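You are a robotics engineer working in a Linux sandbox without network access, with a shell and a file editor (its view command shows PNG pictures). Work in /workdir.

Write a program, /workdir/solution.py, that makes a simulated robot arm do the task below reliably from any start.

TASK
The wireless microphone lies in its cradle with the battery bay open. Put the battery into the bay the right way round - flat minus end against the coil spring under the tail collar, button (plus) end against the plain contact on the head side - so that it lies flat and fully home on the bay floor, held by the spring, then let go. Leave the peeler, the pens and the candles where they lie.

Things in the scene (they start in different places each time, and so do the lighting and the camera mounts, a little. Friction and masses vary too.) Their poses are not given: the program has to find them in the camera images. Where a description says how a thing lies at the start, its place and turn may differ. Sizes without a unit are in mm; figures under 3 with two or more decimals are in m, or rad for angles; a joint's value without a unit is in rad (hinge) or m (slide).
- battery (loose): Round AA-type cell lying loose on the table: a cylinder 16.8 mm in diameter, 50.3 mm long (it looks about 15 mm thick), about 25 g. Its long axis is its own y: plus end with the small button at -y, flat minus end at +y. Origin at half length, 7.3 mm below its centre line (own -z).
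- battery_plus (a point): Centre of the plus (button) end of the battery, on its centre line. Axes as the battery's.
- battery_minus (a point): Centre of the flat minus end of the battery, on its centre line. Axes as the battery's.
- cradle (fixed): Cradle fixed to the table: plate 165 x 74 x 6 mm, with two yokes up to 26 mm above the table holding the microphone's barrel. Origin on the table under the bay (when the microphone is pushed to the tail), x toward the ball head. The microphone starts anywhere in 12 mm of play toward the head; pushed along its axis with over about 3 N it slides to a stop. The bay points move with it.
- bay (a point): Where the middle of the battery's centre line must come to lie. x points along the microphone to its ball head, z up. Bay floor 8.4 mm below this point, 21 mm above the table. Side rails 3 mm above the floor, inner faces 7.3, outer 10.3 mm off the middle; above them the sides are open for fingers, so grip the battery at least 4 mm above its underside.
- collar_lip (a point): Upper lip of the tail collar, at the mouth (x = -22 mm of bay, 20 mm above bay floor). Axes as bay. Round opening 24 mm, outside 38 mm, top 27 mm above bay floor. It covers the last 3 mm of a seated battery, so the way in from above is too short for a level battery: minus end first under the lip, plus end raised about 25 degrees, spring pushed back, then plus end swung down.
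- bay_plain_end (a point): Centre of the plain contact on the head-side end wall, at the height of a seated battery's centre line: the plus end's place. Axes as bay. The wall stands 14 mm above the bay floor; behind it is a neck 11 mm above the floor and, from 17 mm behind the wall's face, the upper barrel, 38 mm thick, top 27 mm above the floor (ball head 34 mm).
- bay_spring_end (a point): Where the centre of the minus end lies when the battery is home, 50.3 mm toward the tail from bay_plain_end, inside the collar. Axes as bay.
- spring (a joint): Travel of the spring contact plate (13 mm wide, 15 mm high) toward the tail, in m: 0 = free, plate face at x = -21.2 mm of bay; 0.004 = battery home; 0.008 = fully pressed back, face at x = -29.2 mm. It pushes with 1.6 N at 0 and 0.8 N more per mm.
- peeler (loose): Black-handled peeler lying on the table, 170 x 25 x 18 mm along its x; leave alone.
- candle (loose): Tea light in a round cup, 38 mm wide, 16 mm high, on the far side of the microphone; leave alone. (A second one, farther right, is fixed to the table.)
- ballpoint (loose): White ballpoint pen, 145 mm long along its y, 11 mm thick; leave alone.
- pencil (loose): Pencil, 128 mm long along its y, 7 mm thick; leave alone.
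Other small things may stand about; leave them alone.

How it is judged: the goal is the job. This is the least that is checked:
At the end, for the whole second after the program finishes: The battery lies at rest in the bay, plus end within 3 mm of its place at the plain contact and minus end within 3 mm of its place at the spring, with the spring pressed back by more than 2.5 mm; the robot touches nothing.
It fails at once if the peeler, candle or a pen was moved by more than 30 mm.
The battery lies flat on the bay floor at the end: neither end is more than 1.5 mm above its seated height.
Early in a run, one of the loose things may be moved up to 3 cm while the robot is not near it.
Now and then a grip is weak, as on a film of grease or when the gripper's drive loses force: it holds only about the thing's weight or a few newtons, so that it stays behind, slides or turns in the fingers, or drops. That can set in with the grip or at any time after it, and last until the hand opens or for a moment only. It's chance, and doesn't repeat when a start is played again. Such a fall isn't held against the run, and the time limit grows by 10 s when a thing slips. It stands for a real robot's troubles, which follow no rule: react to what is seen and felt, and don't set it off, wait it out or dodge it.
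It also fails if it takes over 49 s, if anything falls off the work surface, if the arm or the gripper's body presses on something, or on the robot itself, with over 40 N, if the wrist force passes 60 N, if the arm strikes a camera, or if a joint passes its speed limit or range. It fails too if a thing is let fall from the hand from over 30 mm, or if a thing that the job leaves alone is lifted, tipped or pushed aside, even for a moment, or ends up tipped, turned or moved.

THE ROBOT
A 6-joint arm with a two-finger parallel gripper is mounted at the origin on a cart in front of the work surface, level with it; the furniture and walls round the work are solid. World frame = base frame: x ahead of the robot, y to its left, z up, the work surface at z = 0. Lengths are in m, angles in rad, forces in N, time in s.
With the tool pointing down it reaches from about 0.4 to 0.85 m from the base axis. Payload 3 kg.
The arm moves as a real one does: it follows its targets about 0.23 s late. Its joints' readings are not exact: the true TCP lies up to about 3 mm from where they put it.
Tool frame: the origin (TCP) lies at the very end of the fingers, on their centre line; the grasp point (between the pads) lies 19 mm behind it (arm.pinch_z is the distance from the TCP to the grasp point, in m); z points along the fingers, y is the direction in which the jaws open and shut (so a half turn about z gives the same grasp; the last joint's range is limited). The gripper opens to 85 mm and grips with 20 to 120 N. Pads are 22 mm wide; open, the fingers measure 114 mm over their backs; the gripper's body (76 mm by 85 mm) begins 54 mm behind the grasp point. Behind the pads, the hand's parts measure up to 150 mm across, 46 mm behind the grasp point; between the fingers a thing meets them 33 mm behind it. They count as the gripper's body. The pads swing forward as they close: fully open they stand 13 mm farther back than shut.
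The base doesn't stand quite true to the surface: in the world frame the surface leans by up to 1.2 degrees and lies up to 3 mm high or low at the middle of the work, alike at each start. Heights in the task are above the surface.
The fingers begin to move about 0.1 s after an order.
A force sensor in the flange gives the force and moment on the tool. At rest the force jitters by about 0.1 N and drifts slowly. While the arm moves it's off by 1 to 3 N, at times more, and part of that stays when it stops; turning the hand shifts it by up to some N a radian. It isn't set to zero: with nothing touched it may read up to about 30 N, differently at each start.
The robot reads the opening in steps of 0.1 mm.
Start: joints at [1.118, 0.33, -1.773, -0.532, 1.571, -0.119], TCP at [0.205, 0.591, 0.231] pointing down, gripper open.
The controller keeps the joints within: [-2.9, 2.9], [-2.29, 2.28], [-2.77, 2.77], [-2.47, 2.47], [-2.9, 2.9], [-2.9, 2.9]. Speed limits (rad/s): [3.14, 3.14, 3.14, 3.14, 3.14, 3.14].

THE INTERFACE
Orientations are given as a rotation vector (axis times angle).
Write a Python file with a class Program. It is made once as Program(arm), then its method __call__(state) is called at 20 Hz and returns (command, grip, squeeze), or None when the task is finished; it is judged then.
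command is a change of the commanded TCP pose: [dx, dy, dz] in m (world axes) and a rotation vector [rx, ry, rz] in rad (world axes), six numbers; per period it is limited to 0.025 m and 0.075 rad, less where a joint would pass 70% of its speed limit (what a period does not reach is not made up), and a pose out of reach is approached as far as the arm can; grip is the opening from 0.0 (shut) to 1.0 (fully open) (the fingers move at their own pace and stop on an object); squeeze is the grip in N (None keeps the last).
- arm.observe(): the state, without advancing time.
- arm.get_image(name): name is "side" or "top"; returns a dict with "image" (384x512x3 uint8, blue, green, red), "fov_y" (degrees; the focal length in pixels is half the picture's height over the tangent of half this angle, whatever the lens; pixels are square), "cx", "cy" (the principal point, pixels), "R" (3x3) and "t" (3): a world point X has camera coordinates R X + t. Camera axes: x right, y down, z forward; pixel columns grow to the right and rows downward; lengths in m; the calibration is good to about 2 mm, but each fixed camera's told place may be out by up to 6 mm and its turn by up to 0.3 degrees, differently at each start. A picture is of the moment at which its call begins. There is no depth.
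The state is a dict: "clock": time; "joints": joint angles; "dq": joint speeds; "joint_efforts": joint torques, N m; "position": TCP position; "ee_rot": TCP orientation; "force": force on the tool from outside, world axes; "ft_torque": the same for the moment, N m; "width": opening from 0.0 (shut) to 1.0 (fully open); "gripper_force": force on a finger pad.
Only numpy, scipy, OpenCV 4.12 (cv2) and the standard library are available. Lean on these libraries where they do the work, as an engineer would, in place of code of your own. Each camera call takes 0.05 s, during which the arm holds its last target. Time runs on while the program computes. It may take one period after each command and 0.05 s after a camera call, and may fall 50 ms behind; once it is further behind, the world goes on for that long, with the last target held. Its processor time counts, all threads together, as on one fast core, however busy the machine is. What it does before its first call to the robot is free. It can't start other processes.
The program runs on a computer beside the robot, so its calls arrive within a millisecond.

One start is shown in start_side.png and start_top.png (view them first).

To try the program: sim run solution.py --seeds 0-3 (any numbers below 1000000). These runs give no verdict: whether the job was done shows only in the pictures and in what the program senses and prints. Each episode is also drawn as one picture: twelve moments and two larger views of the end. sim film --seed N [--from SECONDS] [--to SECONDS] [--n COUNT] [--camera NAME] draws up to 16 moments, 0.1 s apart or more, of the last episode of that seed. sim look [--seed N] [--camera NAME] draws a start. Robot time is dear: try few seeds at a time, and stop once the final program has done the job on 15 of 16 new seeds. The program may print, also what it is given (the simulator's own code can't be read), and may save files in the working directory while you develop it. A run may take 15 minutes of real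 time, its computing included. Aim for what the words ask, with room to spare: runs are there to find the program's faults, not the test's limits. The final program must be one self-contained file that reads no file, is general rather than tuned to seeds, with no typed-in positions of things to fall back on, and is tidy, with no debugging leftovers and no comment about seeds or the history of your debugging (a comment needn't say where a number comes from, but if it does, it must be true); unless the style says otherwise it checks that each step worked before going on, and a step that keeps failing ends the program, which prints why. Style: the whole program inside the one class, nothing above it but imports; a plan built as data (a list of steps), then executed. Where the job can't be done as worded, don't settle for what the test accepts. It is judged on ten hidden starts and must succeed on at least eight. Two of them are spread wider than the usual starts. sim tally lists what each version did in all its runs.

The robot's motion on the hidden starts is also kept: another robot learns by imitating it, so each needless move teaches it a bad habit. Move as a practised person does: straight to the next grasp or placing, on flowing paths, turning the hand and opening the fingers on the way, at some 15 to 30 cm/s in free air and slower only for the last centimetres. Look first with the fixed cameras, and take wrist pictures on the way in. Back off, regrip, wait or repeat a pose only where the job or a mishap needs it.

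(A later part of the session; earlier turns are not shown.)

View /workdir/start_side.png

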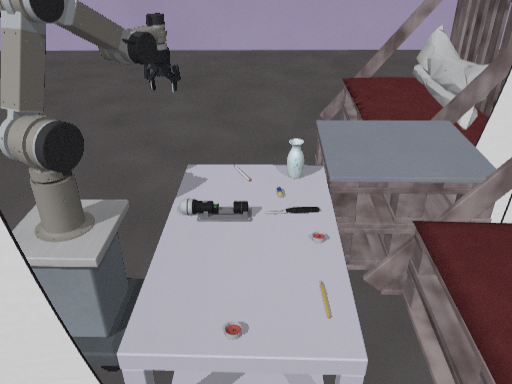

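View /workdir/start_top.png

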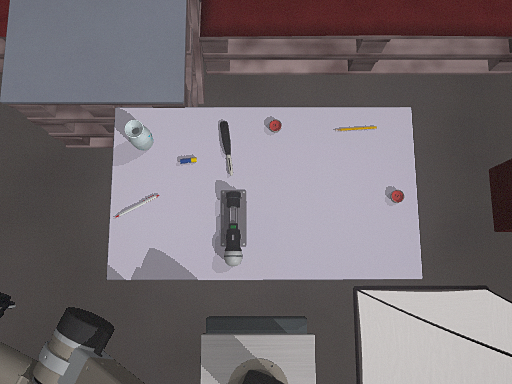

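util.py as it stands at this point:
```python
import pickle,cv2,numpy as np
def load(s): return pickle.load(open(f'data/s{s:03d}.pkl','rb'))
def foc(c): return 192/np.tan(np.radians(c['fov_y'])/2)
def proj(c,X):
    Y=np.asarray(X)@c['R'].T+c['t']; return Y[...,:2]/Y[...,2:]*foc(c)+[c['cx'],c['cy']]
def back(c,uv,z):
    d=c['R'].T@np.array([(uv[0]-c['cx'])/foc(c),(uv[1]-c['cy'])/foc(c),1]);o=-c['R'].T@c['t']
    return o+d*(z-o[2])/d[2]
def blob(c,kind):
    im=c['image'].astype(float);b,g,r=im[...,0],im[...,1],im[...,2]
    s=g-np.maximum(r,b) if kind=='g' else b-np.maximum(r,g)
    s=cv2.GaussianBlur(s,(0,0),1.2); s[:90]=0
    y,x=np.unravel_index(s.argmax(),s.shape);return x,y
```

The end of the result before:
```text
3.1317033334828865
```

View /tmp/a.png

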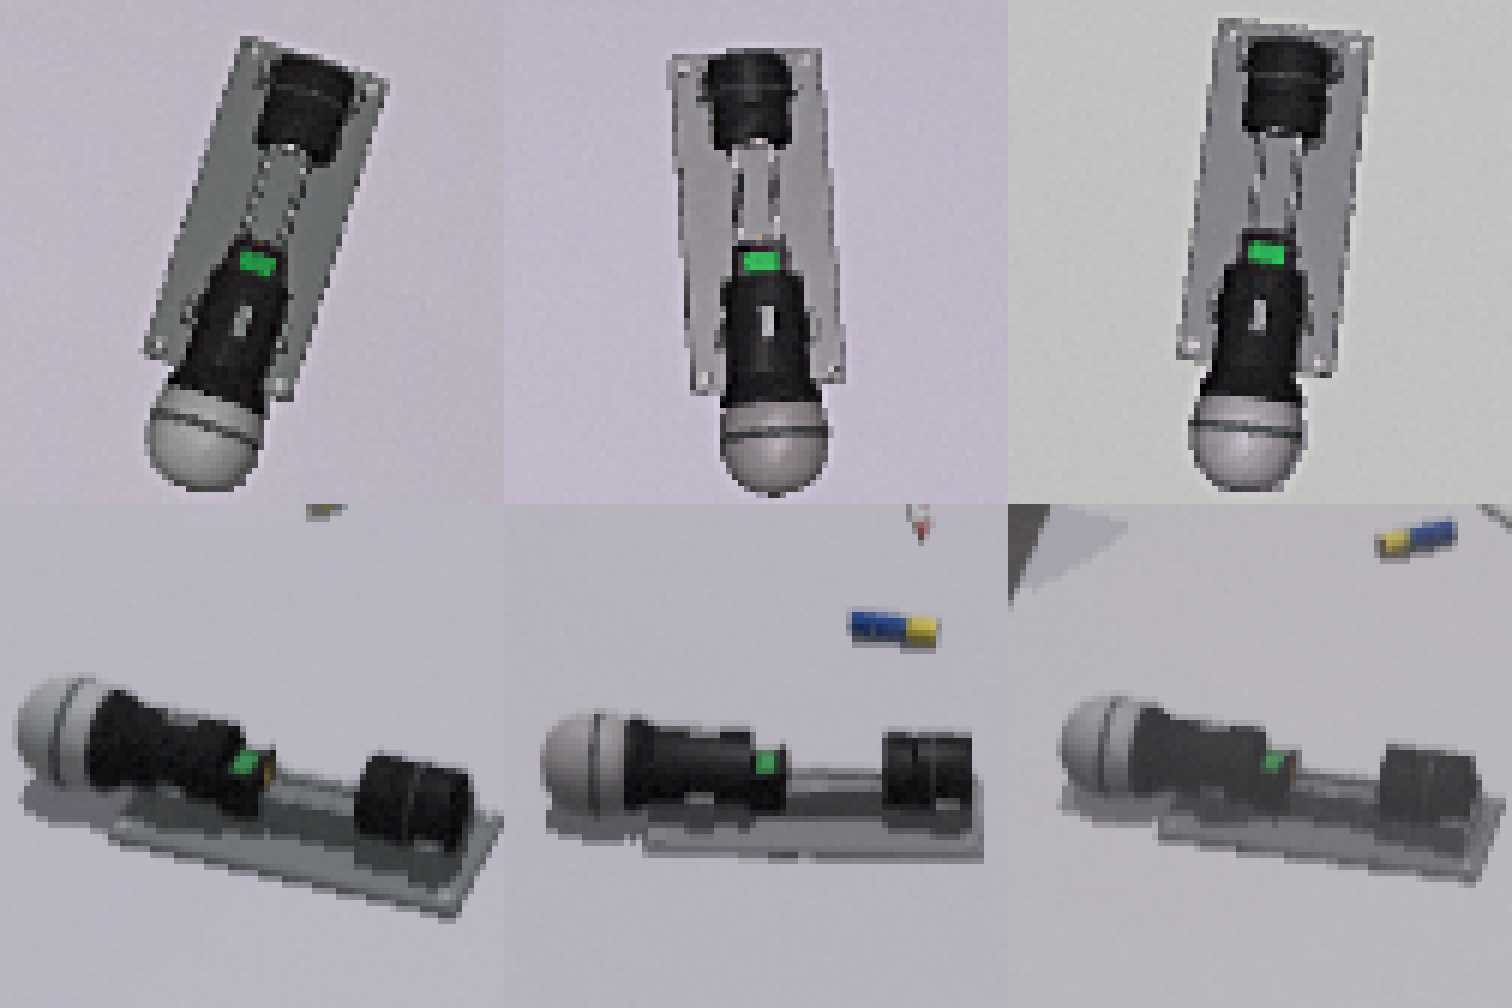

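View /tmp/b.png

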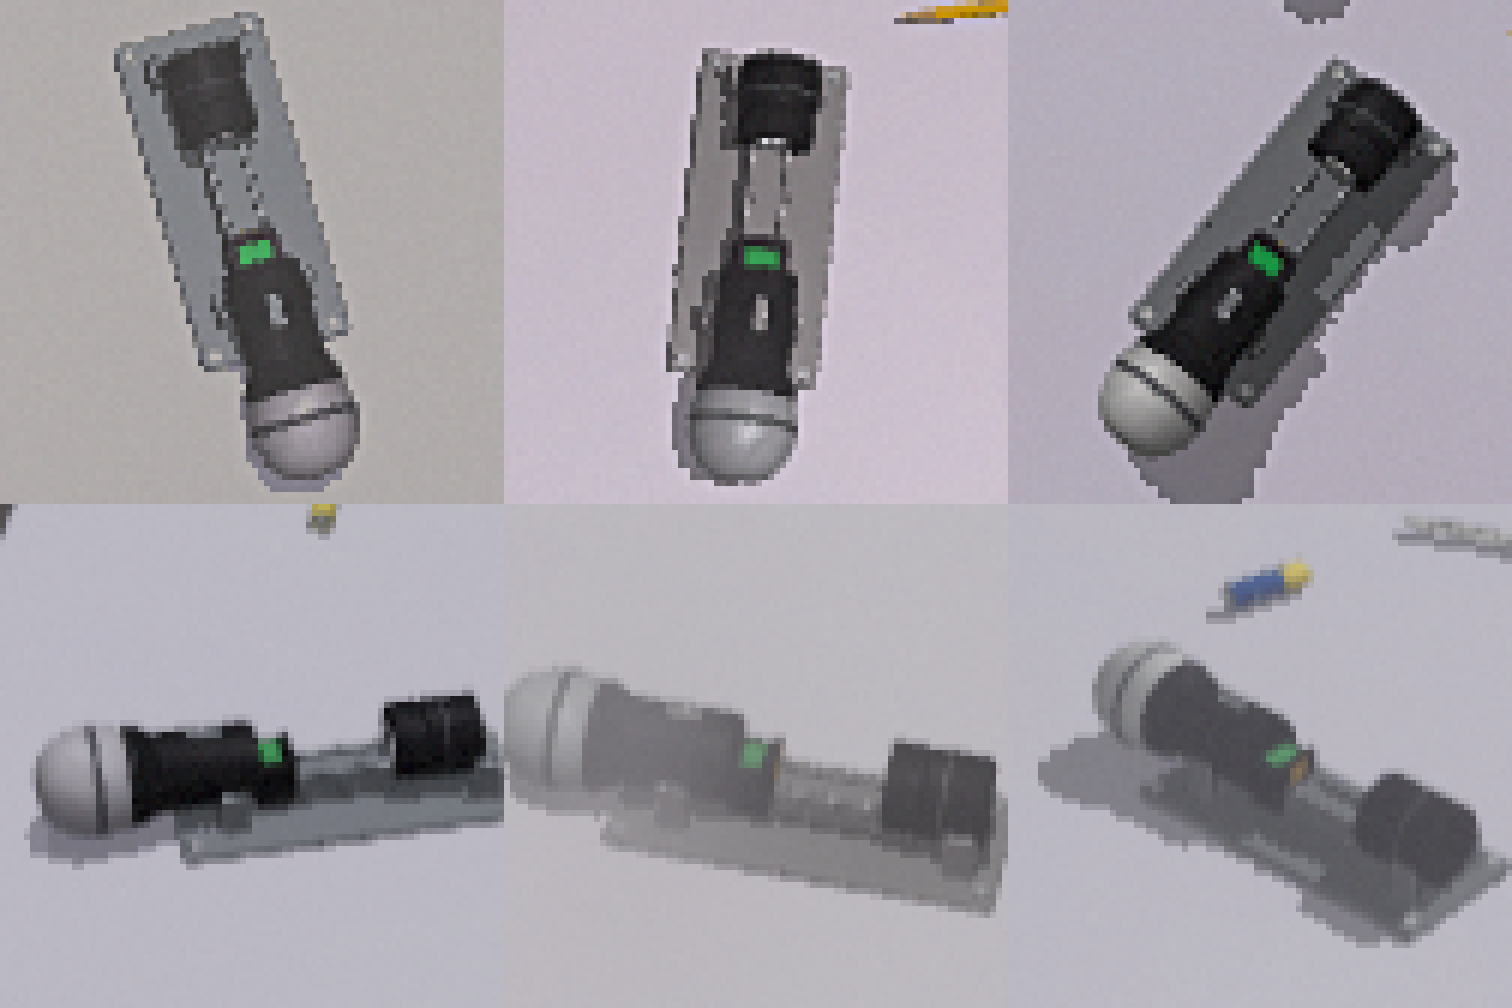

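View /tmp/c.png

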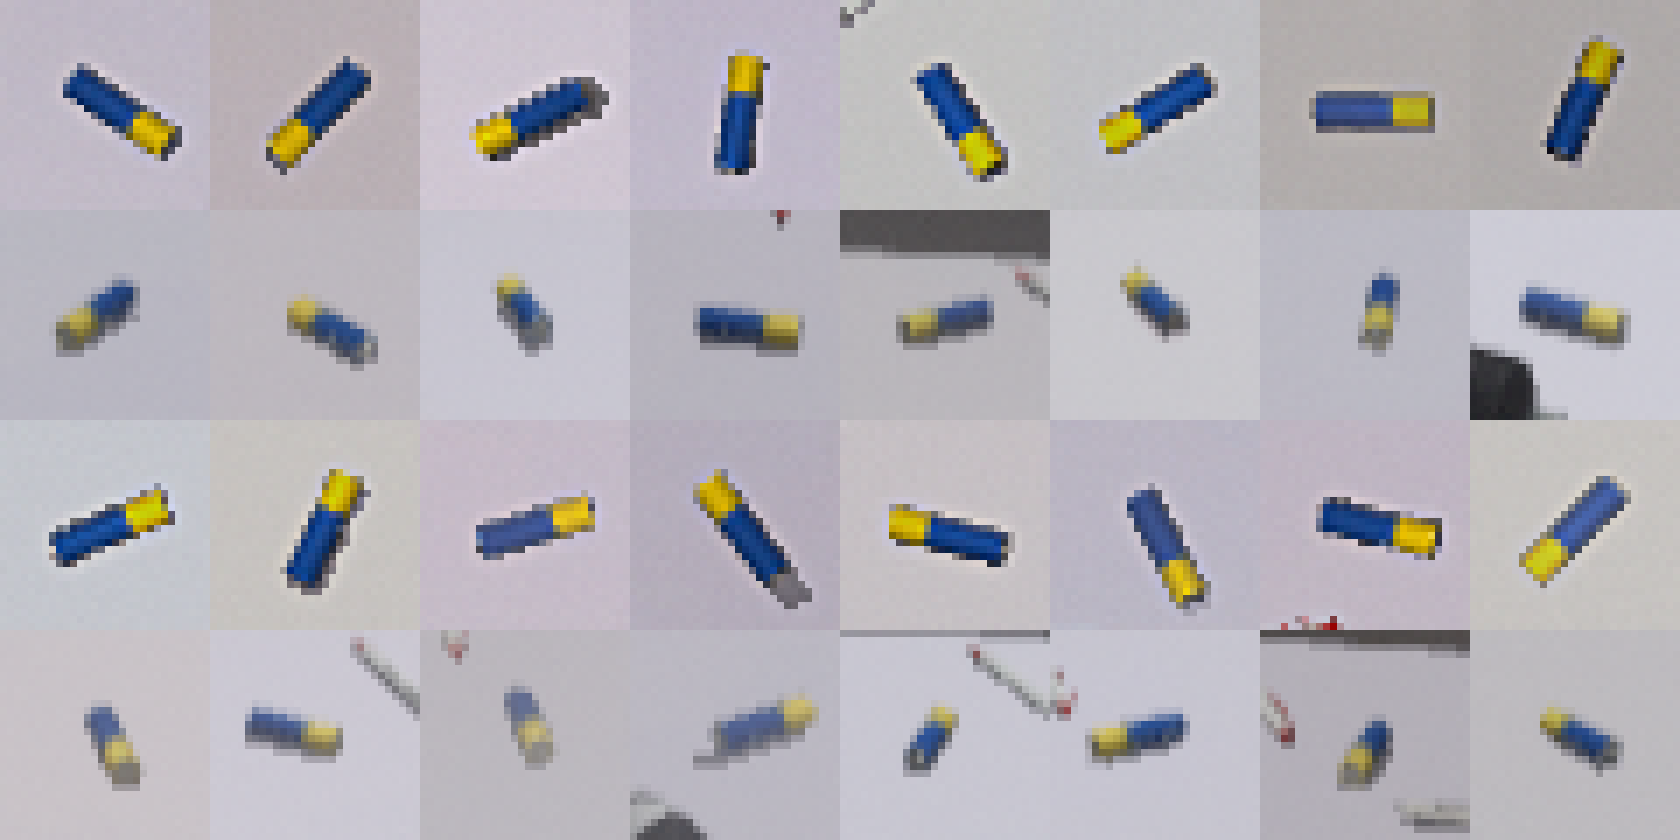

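```bash
cd /workdir; cat > ex1.py <<'E'
import numpy as np, pickle, cv2
from scipy.spatial.transform import Rotation as Rot
def foc(c): return 192/np.tan(np.radians(c['fov_y'])/2)
def back(c,uv,z):
    d=c['R'].T@np.array([(uv[0]-c['cx'])/foc(c),(uv[1]-c['cy'])/foc(c),1]);o=-c['R'].T@c['t']
    return o+d*(z-o[2])/d[2]
def down(yaw,tilt=0): return Rot.from_euler('z',yaw)*Rot.from_euler('y',tilt)*Rot.from_euler('x',np.pi)
def peak(s,near=None,r=8):
    s=cv2.GaussianBlur(s,(0,0),1.2); s[:90]=0
    if near is not None:
        yy,xx=np.mgrid[:384,:512]; s=s*(np.hypot(xx-near[0],yy-near[1])<r)
    y,x=np.unravel_index(s.argmax(),s.shape)
    yy,xx=np.mgrid[:384,:512]; w=np.clip(s-.4*s.max(),0,None)*(np.hypot(xx-x,yy-y)<10)
    return np.array([(w*xx).sum(),(w*yy).sum()])/w.sum()
class Base:
    def __init__(s, arm):
        s.arm=arm; s.g=None; s.log=[]; s.ims=[]; s.grip=1.; s.sq=40; s.tag=''
    def __call__(s, st):
        s.st=st
        if s.g is None:
            s.p=st['position'].copy(); s.R=Rot.from_rotvec(st['ee_rot']); s.g=s.main()
        try: p,R=next(s.g)
        except StopIteration:
            k='%06d'%int(abs(s.ims[0][2]['t'][0])*1e7%1e6); print('KEY',k)
            pickle.dump((s.log,s.ims),open('data/e%s.pkl'%k,'wb')); return None
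        c=np.r_[p-s.p,(R*s.R.inv()).as_rotvec()]; s.p=p.copy(); s.R=R
        s.log.append(dict(st,cp=p.copy(),cR=R.as_rotvec(),tag=s.tag,grip=s.grip))
        return c,s.grip,s.sq
    def snap(s,tag):
        a,b=s.arm.get_image('top'),s.arm.get_image('side'); s.ims.append((tag,s.arm.observe(),a,b)); return a,b
    def move(s,p,R=None,v=.25,T=None):
        p=np.array(p,float);p0,R0=s.p.copy(),s.R; R=R0 if R is None else R; w=(R*R0.inv()).as_rotvec()
        T=T or max(np.linalg.norm(p-p0)/v*1.5,np.linalg.norm(w)/1.2*1.5,.3); n=int(T*20)+1
        for i in range(1,n+1):
            u=i/n;u=u*u*(3-2*u); yield p0+u*(p-p0),Rot.from_rotvec(u*w)*R0
    def wait(s,T):
        for i in range(int(T*20)): yield s.p,s.R
    def touch(s,v,thr=4,d=np.array([0,0,-1.]),mx=.035):
        f0=s.st['force'].copy();p0=s.p.copy()
        while -(s.st['force']-f0)@d<thr and np.linalg.norm(s.p-p0)<mx: yield s.p+d*v*.05,s.R
        s.hit=s.st['position'].copy(); print('touch',np.round(s.hit*1e3,2),np.round(s.p*1e3,2),np.round(s.st['force']-f0,1),s.st['clock'])
    def find(s):
        a,b=s.snap('start'); im=a['image'].astype(np.float32);B,G,R=im[...,0],im[...,1],im[...,2]
        ub=peak(B-np.maximum(R,G));uy=peak(np.minimum(R,G)-B,ub,14);ug=peak(G-np.maximum(R,B))
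        pb,py=back(a,ub,.01),back(a,uy,.01); u=(py-pb)/np.linalg.norm(py-pb)
        s.bat=pb+u*.009; s.u=u; s.green=back(a,ug,.033)
        yy,xx=np.nonzero((G<.4*np.median(G[150:250,200:300]))&(np.hypot(*(np.mgrid[:384,:512][::-1]-ug[:,None,None]))<38))
        P=np.array([back(a,q,.035) for q in zip(xx,yy)])[:,:2]; ax=np.linalg.eigh(np.cov(P.T))[1][:,1]
        s.ax=np.r_[ax*-np.sign(ax[0]),0]; print(s.bat,s.u,s.green,s.ax)
class Program(Base):
    def main(s):
        s.find(); s.grip=.45
        yaw=np.arctan2(-s.u[1],-s.u[0]); 
        yield from s.move(np.r_[s.bat[:2],.06],down(yaw)); yield from s.wait(.5); s.snap('above')
        yield from s.move(np.r_[s.bat[:2],.014]); yield from s.wait(.5); s.snap('low')
        s.tag='t0'; yield from s.touch(.005); yield from s.wait(.6); s.snap('touch')
        s.tag='close'; yield from s.move(np.r_[s.p[:2],s.hit[2]+.007]); yield from s.wait(.3); s.grip=0; yield from s.wait(1); s.snap('closed'); print('w',s.st['width']*85,s.st['gripper_force'])
        s.tag='carry'; yield from s.move(s.p+[0,0,.07]); yield from s.wait(.3); s.snap('lifted')
        bay=s.green-s.ax*.035; yaw=np.arctan2(-s.ax[1],-s.ax[0])
        yield from s.move(np.r_[bay[:2],.075],down(yaw,np.radians(25))); yield from s.wait(.6); s.snap('hover'); print(s.st['joints'])
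        yield from s.move(np.r_[bay[:2],.06]); yield from s.wait(.6); s.snap('hover2')
        yield from s.move(np.r_[bay[:2],.10]);
        yield from s.move([.5,-.45,.42],down(0,0)); yield from s.wait(.6); s.snap('show')
        yield from s.move([.5,-.45,.42],down(.7,0)); yield from s.wait(.6); s.snap('show')
        yield from s.move([.5,-.45,.42],down(-.7,0)); yield from s.wait(.6); s.snap('show')
        yield from s.move([.55,-.25,.1],down(0,0)); 
        s.tag='t1'; yield from s.move([.55,-.25,.022]); yield from s.wait(.4); yield from s.touch(.005); yield from s.wait(.5); yield from s.move(s.hit); s.grip=.45; yield from s.wait(.5)
        yield from s.move(s.p+[0,0,.05])
        for x,y in ((.45,-.3),(.75,-.3)):
            yield from s.move([x,y,.04]); yield from s.move([x,y,.012]); yield from s.wait(.4); yield from s.touch(.006); yield from s.move(s.p+[0,0,.04])
E
cat > run.sh <<'E'
#!/bin/bash
# usage: run.sh prog seeds name
sim run $1 --seeds $2 > /tmp/o.txt; cat /tmp/o.txt
python3 - $3 <<'P'
import re,os,sys
t=open('/tmp/o.txt').read()
for blk in re.split(r'(?m)^(?=seed \d+:)',t):
    m=re.match(r'seed (\d+):.*?KEY (\d+)',blk,re.S)
    if m and os.path.exists(f'data/e{m[2]}.pkl'): os.rename(f'data/e{m[2]}.pkl',f'data/{sys.argv[1]}_{m[1]}.pkl')
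P
E
chmod +x run.sh; ./run.sh ex1.py 0 ex1; ls pics
```

```text
seed 0: ran (42.55 s)
  peaks (forces smoothed over 0.04 s; joint_speed as a share of its limit): {'wrist_N': 47.11, 'joint_speed': 0.36}
  printed:
    [0.54954483 0.1611289  0.01      ] [-0.55719325 -0.83038286  0.        ] [ 0.51748486 -0.13585849  0.033     ] [-0.95257669  0.30429863  0.        ]
    touch [549.83 161.46   1.6 ] [ 5.4954e+02  1.6113e+02 -2.5000e-01] [-6.7 -2.  11.2] 8.0
    w 14.595316159250585 40.45699596405029
    [-0.37802843  0.59892998 -1.64126291 -0.23549501  1.54053133 -0.06273028]
    touch [ 550.28 -250.03    6.85] [ 550. -250.    5.] [-1.3  0.7  4.3] 29.35
    touch [ 450.32 -299.76   -1.37] [ 450.  -300.    -3.3] [-1.4  1.2  5.3] 35.05
    touch [ 750.25 -299.95   -3.32] [ 750.  -300.    -5.4] [-5.2  2.2  6.2] 40.9
    KEY 407362
seed 0 drawn, picture: /workdir/pics/film_19_0.png
1 run
film_19_0.png
look_1.png
look_2.png
```

View /workdir/pics/film_19_0.png

```bash
cd /workdir; python3 -c "import matplotlib" ; python3 - <<'E'
from util import *
np.set_printoptions(precision=2,suppress=True,linewidth=200)
log,ims=pickle.load(open('data/ex1_0.pkl','rb'))
for l in log:
    t=l['clock']
    if 7.3<t<10.6 or 28.9<t<30.6: print('%.2f'%t,l['cp']*1e3,l['position']*1e3,l['force'],l['ft_torque'],'%.1f %.1f'%(l['width']*85,l['gripper_force']))
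T=[]
for tag,st,a,b in ims[1:]:
    r=[]
    for c in (a,b):
        x,y=np.clip(proj(c,st['position']).astype(int),40,[472,344])
        r.append(cv2.resize(c['image'][y-40:y+40,x-40:x+40],None,fx=5,fy=5,interpolation=cv2.INTER_CUBIC))
    T.append(np.vstack(r))
print(len(T))
cv2.imwrite('/tmp/a.png',np.vstack([np.hstack(T[:5]),np.hstack(T[5:10])]))
cv2.imwrite('/tmp/b.png',np.vstack([np.hstack([ims[k][2]['image'],ims[k][3]['image']]) for k in (1,6)]))
E
```

View /tmp/a.png

View /tmp/b.png

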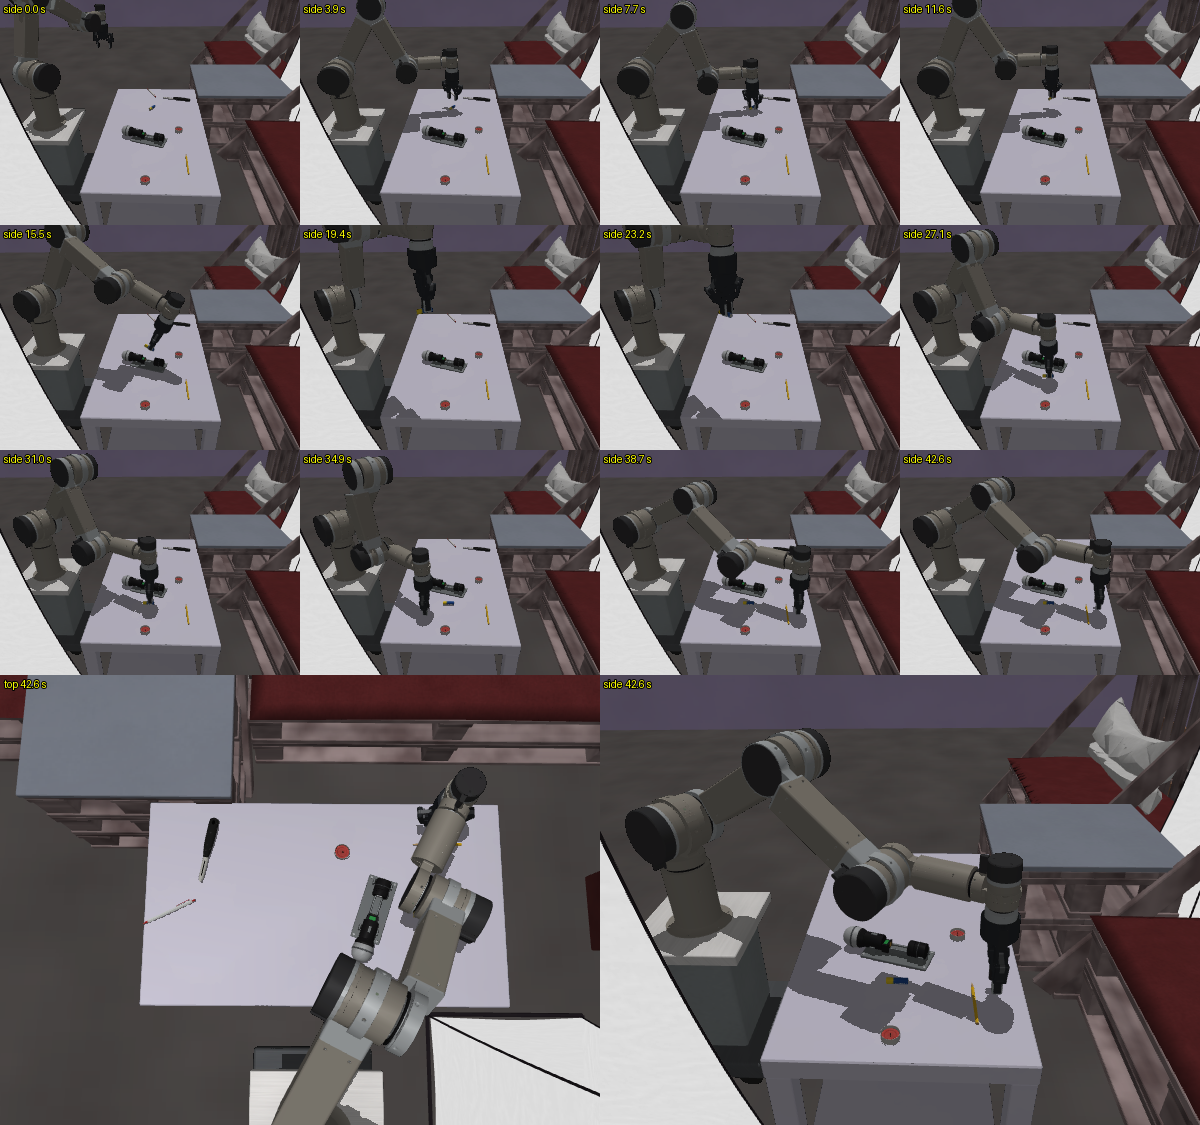

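```text
7.35 [549.54 161.13   2.75] [549.72 161.45   4.66] [  5.65   7.61 -12.57] [ 0.14 -0.25 -0.08] 38.3 0.0
7.40 [549.54 161.13   2.5 ] [549.71 161.45   4.41] [  5.54   7.22 -12.61] [ 0.14 -0.26 -0.09] 38.3 0.0
7.45 [549.54 161.13   2.25] [549.73 161.44   4.16] [  5.82   6.96 -12.98] [ 0.14 -0.27 -0.09] 38.3 0.0
7.50 [549.54 161.13   2.  ] [549.73 161.45   3.92] [  5.94   7.2  -12.66] [ 0.16 -0.28 -0.09] 38.3 0.0
7.55 [549.54 161.13   1.75] [549.73 161.45   3.66] [  5.91   7.75 -12.58] [ 0.16 -0.27 -0.09] 38.3 0.0
7.60 [549.54 161.13   1.5 ] [549.72 161.44   3.4 ] [  6.05   7.65 -12.85] [ 0.16 -0.28 -0.1 ] 38.3 0.0
7.65 [549.54 161.13   1.25] [549.72 161.44   3.16] [  6.04   7.59 -12.75] [ 0.17 -0.28 -0.08] 38.3 0.0
7.70 [549.54 161.13   1.  ] [549.72 161.45   2.91] [  5.93   7.86 -12.87] [ 0.16 -0.29 -0.09] 38.3 0.0
7.75 [549.54 161.13   0.75] [549.72 161.45   2.66] [  5.89   7.97 -13.13] [ 0.18 -0.27 -0.11] 38.3 0.0
7.80 [549.54 161.13   0.5 ] [549.71 161.45   2.4 ] [  6.14   8.22 -12.93] [ 0.17 -0.27 -0.08] 38.3 0.0
7.85 [549.54 161.13   0.25] [549.73 161.45   2.16] [  6.02   7.74 -12.72] [ 0.17 -0.28 -0.08] 38.3 0.0
7.90 [549.54 161.13  -0.  ] [549.72 161.45   1.9 ] [  5.9    8.03 -12.62] [ 0.15 -0.27 -0.09] 38.3 0.0
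7.95 [549.54 161.13  -0.25] [549.74 161.46   1.68] [  5.21   7.67 -10.45] [ 0.16 -0.1  -0.05] 38.3 1.3
8.00 [549.54 161.13  -0.25] [549.83 161.46   1.6 ] [-1.7   5.43 -1.48] [-0.13  1.38  0.04] 38.3 5.5
8.05 [549.54 161.13  -0.25] [549.89 161.48   1.55] [-6.53  4.12  5.28] [-0.35  2.5   0.16] 38.3 9.0
8.10 [549.54 161.13  -0.25] [549.98 161.48   1.52] [-11.1    2.76  11.77] [-0.55  3.53  0.23] 38.3 12.0
8.15 [549.54 161.13  -0.25] [550.03 161.49   1.5 ] [-15.09   1.39  16.3 ] [-0.75  4.34  0.31] 38.3 14.3
8.20 [549.54 161.13  -0.25] [550.07 161.5    1.48] [-17.54   0.24  19.24] [-0.84  4.89  0.36] 38.3 15.8
8.25 [549.54 161.13  -0.25] [550.09 161.51   1.47] [-19.27  -0.24  21.49] [-0.91  5.21  0.38] 38.3 16.7
8.30 [549.54 161.13  -0.25] [550.12 161.51   1.47] [-19.94   0.14  22.12] [-0.85  5.35  0.4 ] 38.3 17.2
8.35 [549.54 161.13  -0.25] [550.11 161.51   1.45] [-21.09  -0.34  23.65] [-0.89  5.54  0.4 ] 38.3 17.7
8.40 [549.54 161.13  -0.25] [550.13 161.5    1.45] [-21.49  -0.54  23.8 ] [-0.91  5.65  0.4 ] 38.3 18.0
8.45 [549.54 161.13  -0.25] [550.14 161.51   1.45] [-21.72  -0.28  24.55] [-0.92  5.71  0.41] 38.3 18.2
8.50 [549.54 161.13  -0.25] [550.13 161.52   1.44] [-21.75  -0.4   24.47] [-0.94  5.76  0.42] 38.3 18.3
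8.55 [549.54 161.13  -0.25] [550.14 161.51   1.45] [-22.32  -0.53  24.54] [-0.94  5.8   0.44] 38.3 18.4
8.60 [549.54 161.13   0.24] [550.14 161.51   1.44] [-22.23  -0.61  24.88] [-0.94  5.81  0.42] 38.3 18.4
8.75 [549.54 161.13   1.5 ] [550.14 161.51   1.44] [-22.44  -0.68  24.69] [-0.95  5.84  0.43] 38.3 18.5
8.80 [549.54 161.13   3.23] [550.14 161.51   1.44] [-22.27  -0.75  24.97] [-0.94  5.83  0.41] 38.3 18.5
8.85 [549.54 161.13   5.12] [550.15 161.52   1.45] [-22.21  -0.65  24.79] [-0.95  5.82  0.43] 38.3 18.5
8.90 [549.54 161.13   6.85] [550.14 161.51   1.44] [-22.51  -0.64  24.75] [-0.95  5.82  0.43] 38.3 18.5
8.95 [549.54 161.13   8.11] [550.15 161.51   1.45] [-22.52  -0.51  24.98] [-0.94  5.83  0.42] 38.3 18.5
9.00 [549.54 161.13   8.6 ] [550.16 161.52   1.55] [-18.88  -0.13  13.06] [-0.84  4.83  0.35] 38.3 12.9
9.05 [549.54 161.13   8.6 ] [550.42 161.42   2.14] [  4.58   6.86 -13.11] [ 0.13 -0.25 -0.07] 38.3 0.0
9.10 [549.54 161.13   8.6 ] [550.43 161.16   2.9 ] [  4.83   7.41 -13.46] [ 0.14 -0.26 -0.08] 38.3 0.0
9.15 [549.54 161.13   8.6 ] [550.5  161.06   4.09] [  5.49   7.73 -13.01] [ 0.19 -0.26 -0.08] 38.3 0.0
9.20 [549.54 161.13   8.6 ] [550.68 161.09   5.44] [  5.39   6.97 -12.91] [ 0.13 -0.26 -0.09] 38.3 0.0
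9.25 [549.54 161.13   8.6 ] [550.94 161.13   6.69] [  5.12   7.38 -12.71] [ 0.15 -0.24 -0.06] 38.3 0.0
9.30 [549.54 161.13   8.6 ] [551.16 161.16   7.68] [  5.49   7.28 -13.06] [ 0.14 -0.28 -0.1 ] 38.3 0.0
9.35 [549.54 161.13   8.6 ] [551.32 161.19   8.42] [  6.16   7.59 -13.46] [ 0.16 -0.3  -0.1 ] 38.3 0.0
9.40 [549.54 161.13   8.6 ] [551.44 161.2    8.97] [  5.42   7.43 -13.61] [ 0.15 -0.26 -0.08] 38.3 0.0
9.45 [549.54 161.13   8.6 ] [551.53 161.22   9.36] [  5.06   7.43 -13.64] [ 0.15 -0.25 -0.07] 38.3 0.0
9.50 [549.54 161.13   8.6 ] [551.57 161.23   9.63] [  5.32   7.31 -14.15] [ 0.15 -0.26 -0.09] 32.4 0.0
9.55 [549.54 161.13   8.6 ] [551.61 161.23   9.83] [  5.38   7.21 -13.8 ] [ 0.14 -0.25 -0.08] 25.1 0.0
9.60 [549.54 161.13   8.6 ] [551.63 161.24   9.96] [  5.3    7.02 -13.51] [ 0.13 -0.25 -0.07] 17.6 0.0
9.65 [549.54 161.13   8.6 ] [551.71 161.24  10.15] [  5.01   6.8  -13.43] [ 0.13 -0.22 -0.08] 14.6 39.9
9.70 [549.54 161.13   8.6 ] [551.48 161.22  10.09] [  5.94   7.21 -10.63] [ 0.19 -0.42 -0.08] 14.6 40.3
9.75 [549.54 161.13   8.6 ] [551.25 161.18  10.08] [ 6.03  6.99 -9.9 ] [ 0.19 -0.44 -0.07] 14.6 40.3
9.80 [549.54 161.13   8.6 ] [551.09 161.16  10.07] [ 6.52  7.51 -8.96] [ 0.2  -0.46 -0.07] 14.6 40.4
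9.85 [549.54 161.13   8.6 ] [550.98 161.14  10.05] [ 7.02  7.59 -7.58] [ 0.23 -0.53 -0.07] 14.6 40.5
9.90 [549.54 161.13   8.6 ] [550.91 161.13  10.05] [ 6.69  7.68 -7.67] [ 0.24 -0.54 -0.1 ] 14.6 40.5
9.95 [549.54 161.13   8.6 ] [550.89 161.13  10.06] [ 6.66  7.42 -7.34] [ 0.24 -0.48 -0.08] 14.6 40.5
10.00 [549.54 161.13   8.6 ] [550.88 161.12  10.05] [ 6.92  7.26 -7.64] [ 0.23 -0.52 -0.07] 14.6 40.5
10.05 [549.54 161.13   8.6 ] [550.88 161.12  10.05] [ 6.73  7.24 -7.8 ] [ 0.26 -0.53 -0.08] 14.6 40.5
10.10 [549.54 161.13   8.6 ] [550.88 161.13  10.06] [ 6.55  7.23 -7.33] [ 0.24 -0.47 -0.07] 14.6 40.5
10.15 [549.54 161.13   8.6 ] [550.88 161.13  10.06] [ 6.74  7.37 -7.57] [ 0.24 -0.52 -0.08] 14.6 40.5
10.20 [549.54 161.13   8.6 ] [550.88 161.12  10.06] [ 6.69  7.24 -7.44] [ 0.25 -0.5  -0.08] 14.6 40.5
10.25 [549.54 161.13   8.6 ] [550.88 161.12  10.06] [ 6.51  7.35 -7.23] [ 0.25 -0.52 -0.08] 14.6 40.5
10.30 [549.54 161.13   8.6 ] [550.88 161.12  10.05] [ 6.73  7.26 -7.34] [ 0.23 -0.52 -0.07] 14.6 40.5
10.35 [549.54 161.13  11.  ] [550.87 161.13  10.05] [ 6.77  7.31 -7.54] [ 0.25 -0.51 -0.06] 14.6 40.5
10.50 [549.54 161.13  17.43] [550.88 161.12  10.05] [ 6.8   7.54 -7.34] [ 0.24 -0.52 -0.06] 14.6 40.5
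10.55 [549.54 161.13  26.75] [550.86 161.13  10.07] [ 6.52  7.54 -9.14] [ 0.24 -0.42 -0.06] 14.6 40.3
28.95 [ 550.   -250.      6.75] [ 550.13 -249.92    8.65] [  8.44   3.7  -12.69] [ 0.03 -0.23 -0.05] 14.6 40.0
29.00 [ 550.  -250.     6.5] [ 550.13 -249.92    8.4 ] [  8.67   3.47 -12.56] [ 0.02 -0.24 -0.07] 14.6 40.0
29.05 [ 550.   -250.      6.25] [ 550.13 -249.92    8.15] [  8.02   3.74 -12.9 ] [ 0.01 -0.26 -0.07] 14.6 40.0
29.10 [ 550. -250.    6.] [ 550.13 -249.92    7.9 ] [  8.21   3.17 -12.63] [-0.01 -0.23 -0.06] 14.6 40.0
29.15 [ 550.   -250.      5.75] [ 550.13 -249.93    7.65] [  8.37   2.91 -12.84] [-0.02 -0.22 -0.08] 14.6 40.0
29.20 [ 550.  -250.     5.5] [ 550.14 -249.92    7.41] [  8.26   3.03 -12.67] [ 0.01 -0.23 -0.08] 14.6 40.0
29.25 [ 550.   -250.      5.25] [ 550.14 -249.92    7.16] [  8.04   3.34 -12.68] [ 0.   -0.25 -0.06] 14.6 40.0
29.30 [ 550. -250.    5.] [ 550.2  -249.95    6.98] [  8.28   3.56 -11.81] [ 0.06 -0.19 -0.09] 14.6 40.1
29.35 [ 550. -250.    5.] [ 550.28 -250.03    6.85] [ 7.43  3.88 -7.96] [ 0.08 -0.01 -0.08] 14.6 40.3
29.40 [ 550. -250.    5.] [ 550.45 -250.12    6.83] [ 6.81  3.75 -6.57] [ 0.09  0.09 -0.06] 14.6 40.5
29.45 [ 550. -250.    5.] [ 550.6  -250.21    6.79] [ 6.28  4.08 -4.65] [ 0.11  0.17 -0.06] 14.6 40.7
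29.50 [ 550. -250.    5.] [ 550.72 -250.29    6.77] [ 6.11  4.31 -3.15] [ 0.12  0.23 -0.05] 14.6 40.8
29.55 [ 550. -250.    5.] [ 550.81 -250.34    6.75] [ 5.69  4.32 -2.62] [ 0.13  0.25 -0.06] 14.6 40.9
29.60 [ 550. -250.    5.] [ 550.88 -250.38    6.74] [ 5.22  4.29 -1.95] [ 0.16  0.36 -0.06] 14.6 41.0
29.65 [ 550. -250.    5.] [ 550.92 -250.42    6.74] [ 5.57  4.29 -2.04] [ 0.16  0.33 -0.07] 14.6 41.0
29.70 [ 550. -250.    5.] [ 550.95 -250.43    6.74] [ 5.91  4.1  -1.84] [ 0.12  0.31 -0.07] 14.6 41.0
29.75 [ 550. -250.    5.] [ 550.96 -250.43    6.73] [ 5.93  4.46 -1.31] [ 0.13  0.27 -0.08] 14.6 41.1
29.80 [ 550. -250.    5.] [ 550.98 -250.44    6.73] [ 4.99  4.45 -0.84] [ 0.18  0.39 -0.07] 14.6 41.1
29.85 [ 550.02 -250.      5.1 ] [ 550.98 -250.44    6.73] [ 5.28  4.88 -0.93] [ 0.22  0.42 -0.06] 14.6 41.1
29.90 [ 550.06 -250.01    5.37] [ 550.99 -250.46    6.74] [ 5.47  4.56 -1.37] [ 0.13  0.29 -0.07] 14.6 41.1
29.95 [ 550.11 -250.01    5.73] [ 550.99 -250.46    6.74] [ 5.42  4.39 -1.34] [ 0.13  0.33 -0.08] 14.6 41.1
30.00 [ 550.17 -250.02    6.12] [ 550.99 -250.46    6.73] [ 5.49  4.43 -1.33] [ 0.14  0.31 -0.07] 14.6 41.1
30.05 [ 550.22 -250.02    6.49] [ 550.99 -250.46    6.74] [ 5.58  4.78 -1.3 ] [ 0.12  0.31 -0.06] 14.6 41.1
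30.10 [ 550.26 -250.03    6.75] [ 550.98 -250.45    6.73] [ 5.61  4.4  -1.07] [ 0.14  0.33 -0.07] 14.6 41.1
30.15 [ 550.28 -250.03    6.85] [ 550.99 -250.45    6.73] [ 5.4   4.23 -1.09] [ 0.14  0.3  -0.07] 14.6 41.1
30.20 [ 550.28 -250.03    6.85] [ 550.99 -250.46    6.74] [ 5.54  4.45 -1.39] [ 0.14  0.32 -0.07] 14.6 41.1
30.25 [ 550.28 -250.03    6.85] [ 550.99 -250.46    6.74] [ 5.44  4.45 -1.33] [ 0.12  0.31 -0.05] 14.6 41.1
30.30 [ 550.28 -250.03    6.85] [ 550.98 -250.45    6.73] [ 5.51  4.39 -1.25] [ 0.14  0.31 -0.07] 14.6 41.1
30.35 [ 550.28 -250.03    6.85] [ 550.94 -250.42    6.67] [  8.48   3.67 -12.81] [-0.01 -0.24 -0.08] 20.5 0.0
30.40 [ 550.28 -250.03    6.85] [ 550.93 -250.41    6.65] [  8.33   3.79 -12.81] [ 0.01 -0.25 -0.08] 27.8 0.0
30.45 [ 550.28 -250.03    6.85] [ 550.93 -250.4     6.64] [  8.28   3.77 -13.13] [ 0.01 -0.25 -0.06] 35.3 0.0
30.50 [ 550.28 -250.03    6.85] [ 550.93 -250.4     6.65] [  8.54   3.77 -13.07] [ 0.02 -0.24 -0.07] 38.2 0.0
30.55 [ 550.28 -250.03    6.85] [ 550.85 -250.37    6.56] [  8.66   3.13 -12.52] [-0.   -0.26 -0.06] 38.2 0.0
10
Traceback (most recent call last):
  File "<string>", line 1, in <module>
    import matplotlib
ModuleNotFoundError: No module named 'matplotlib'
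```

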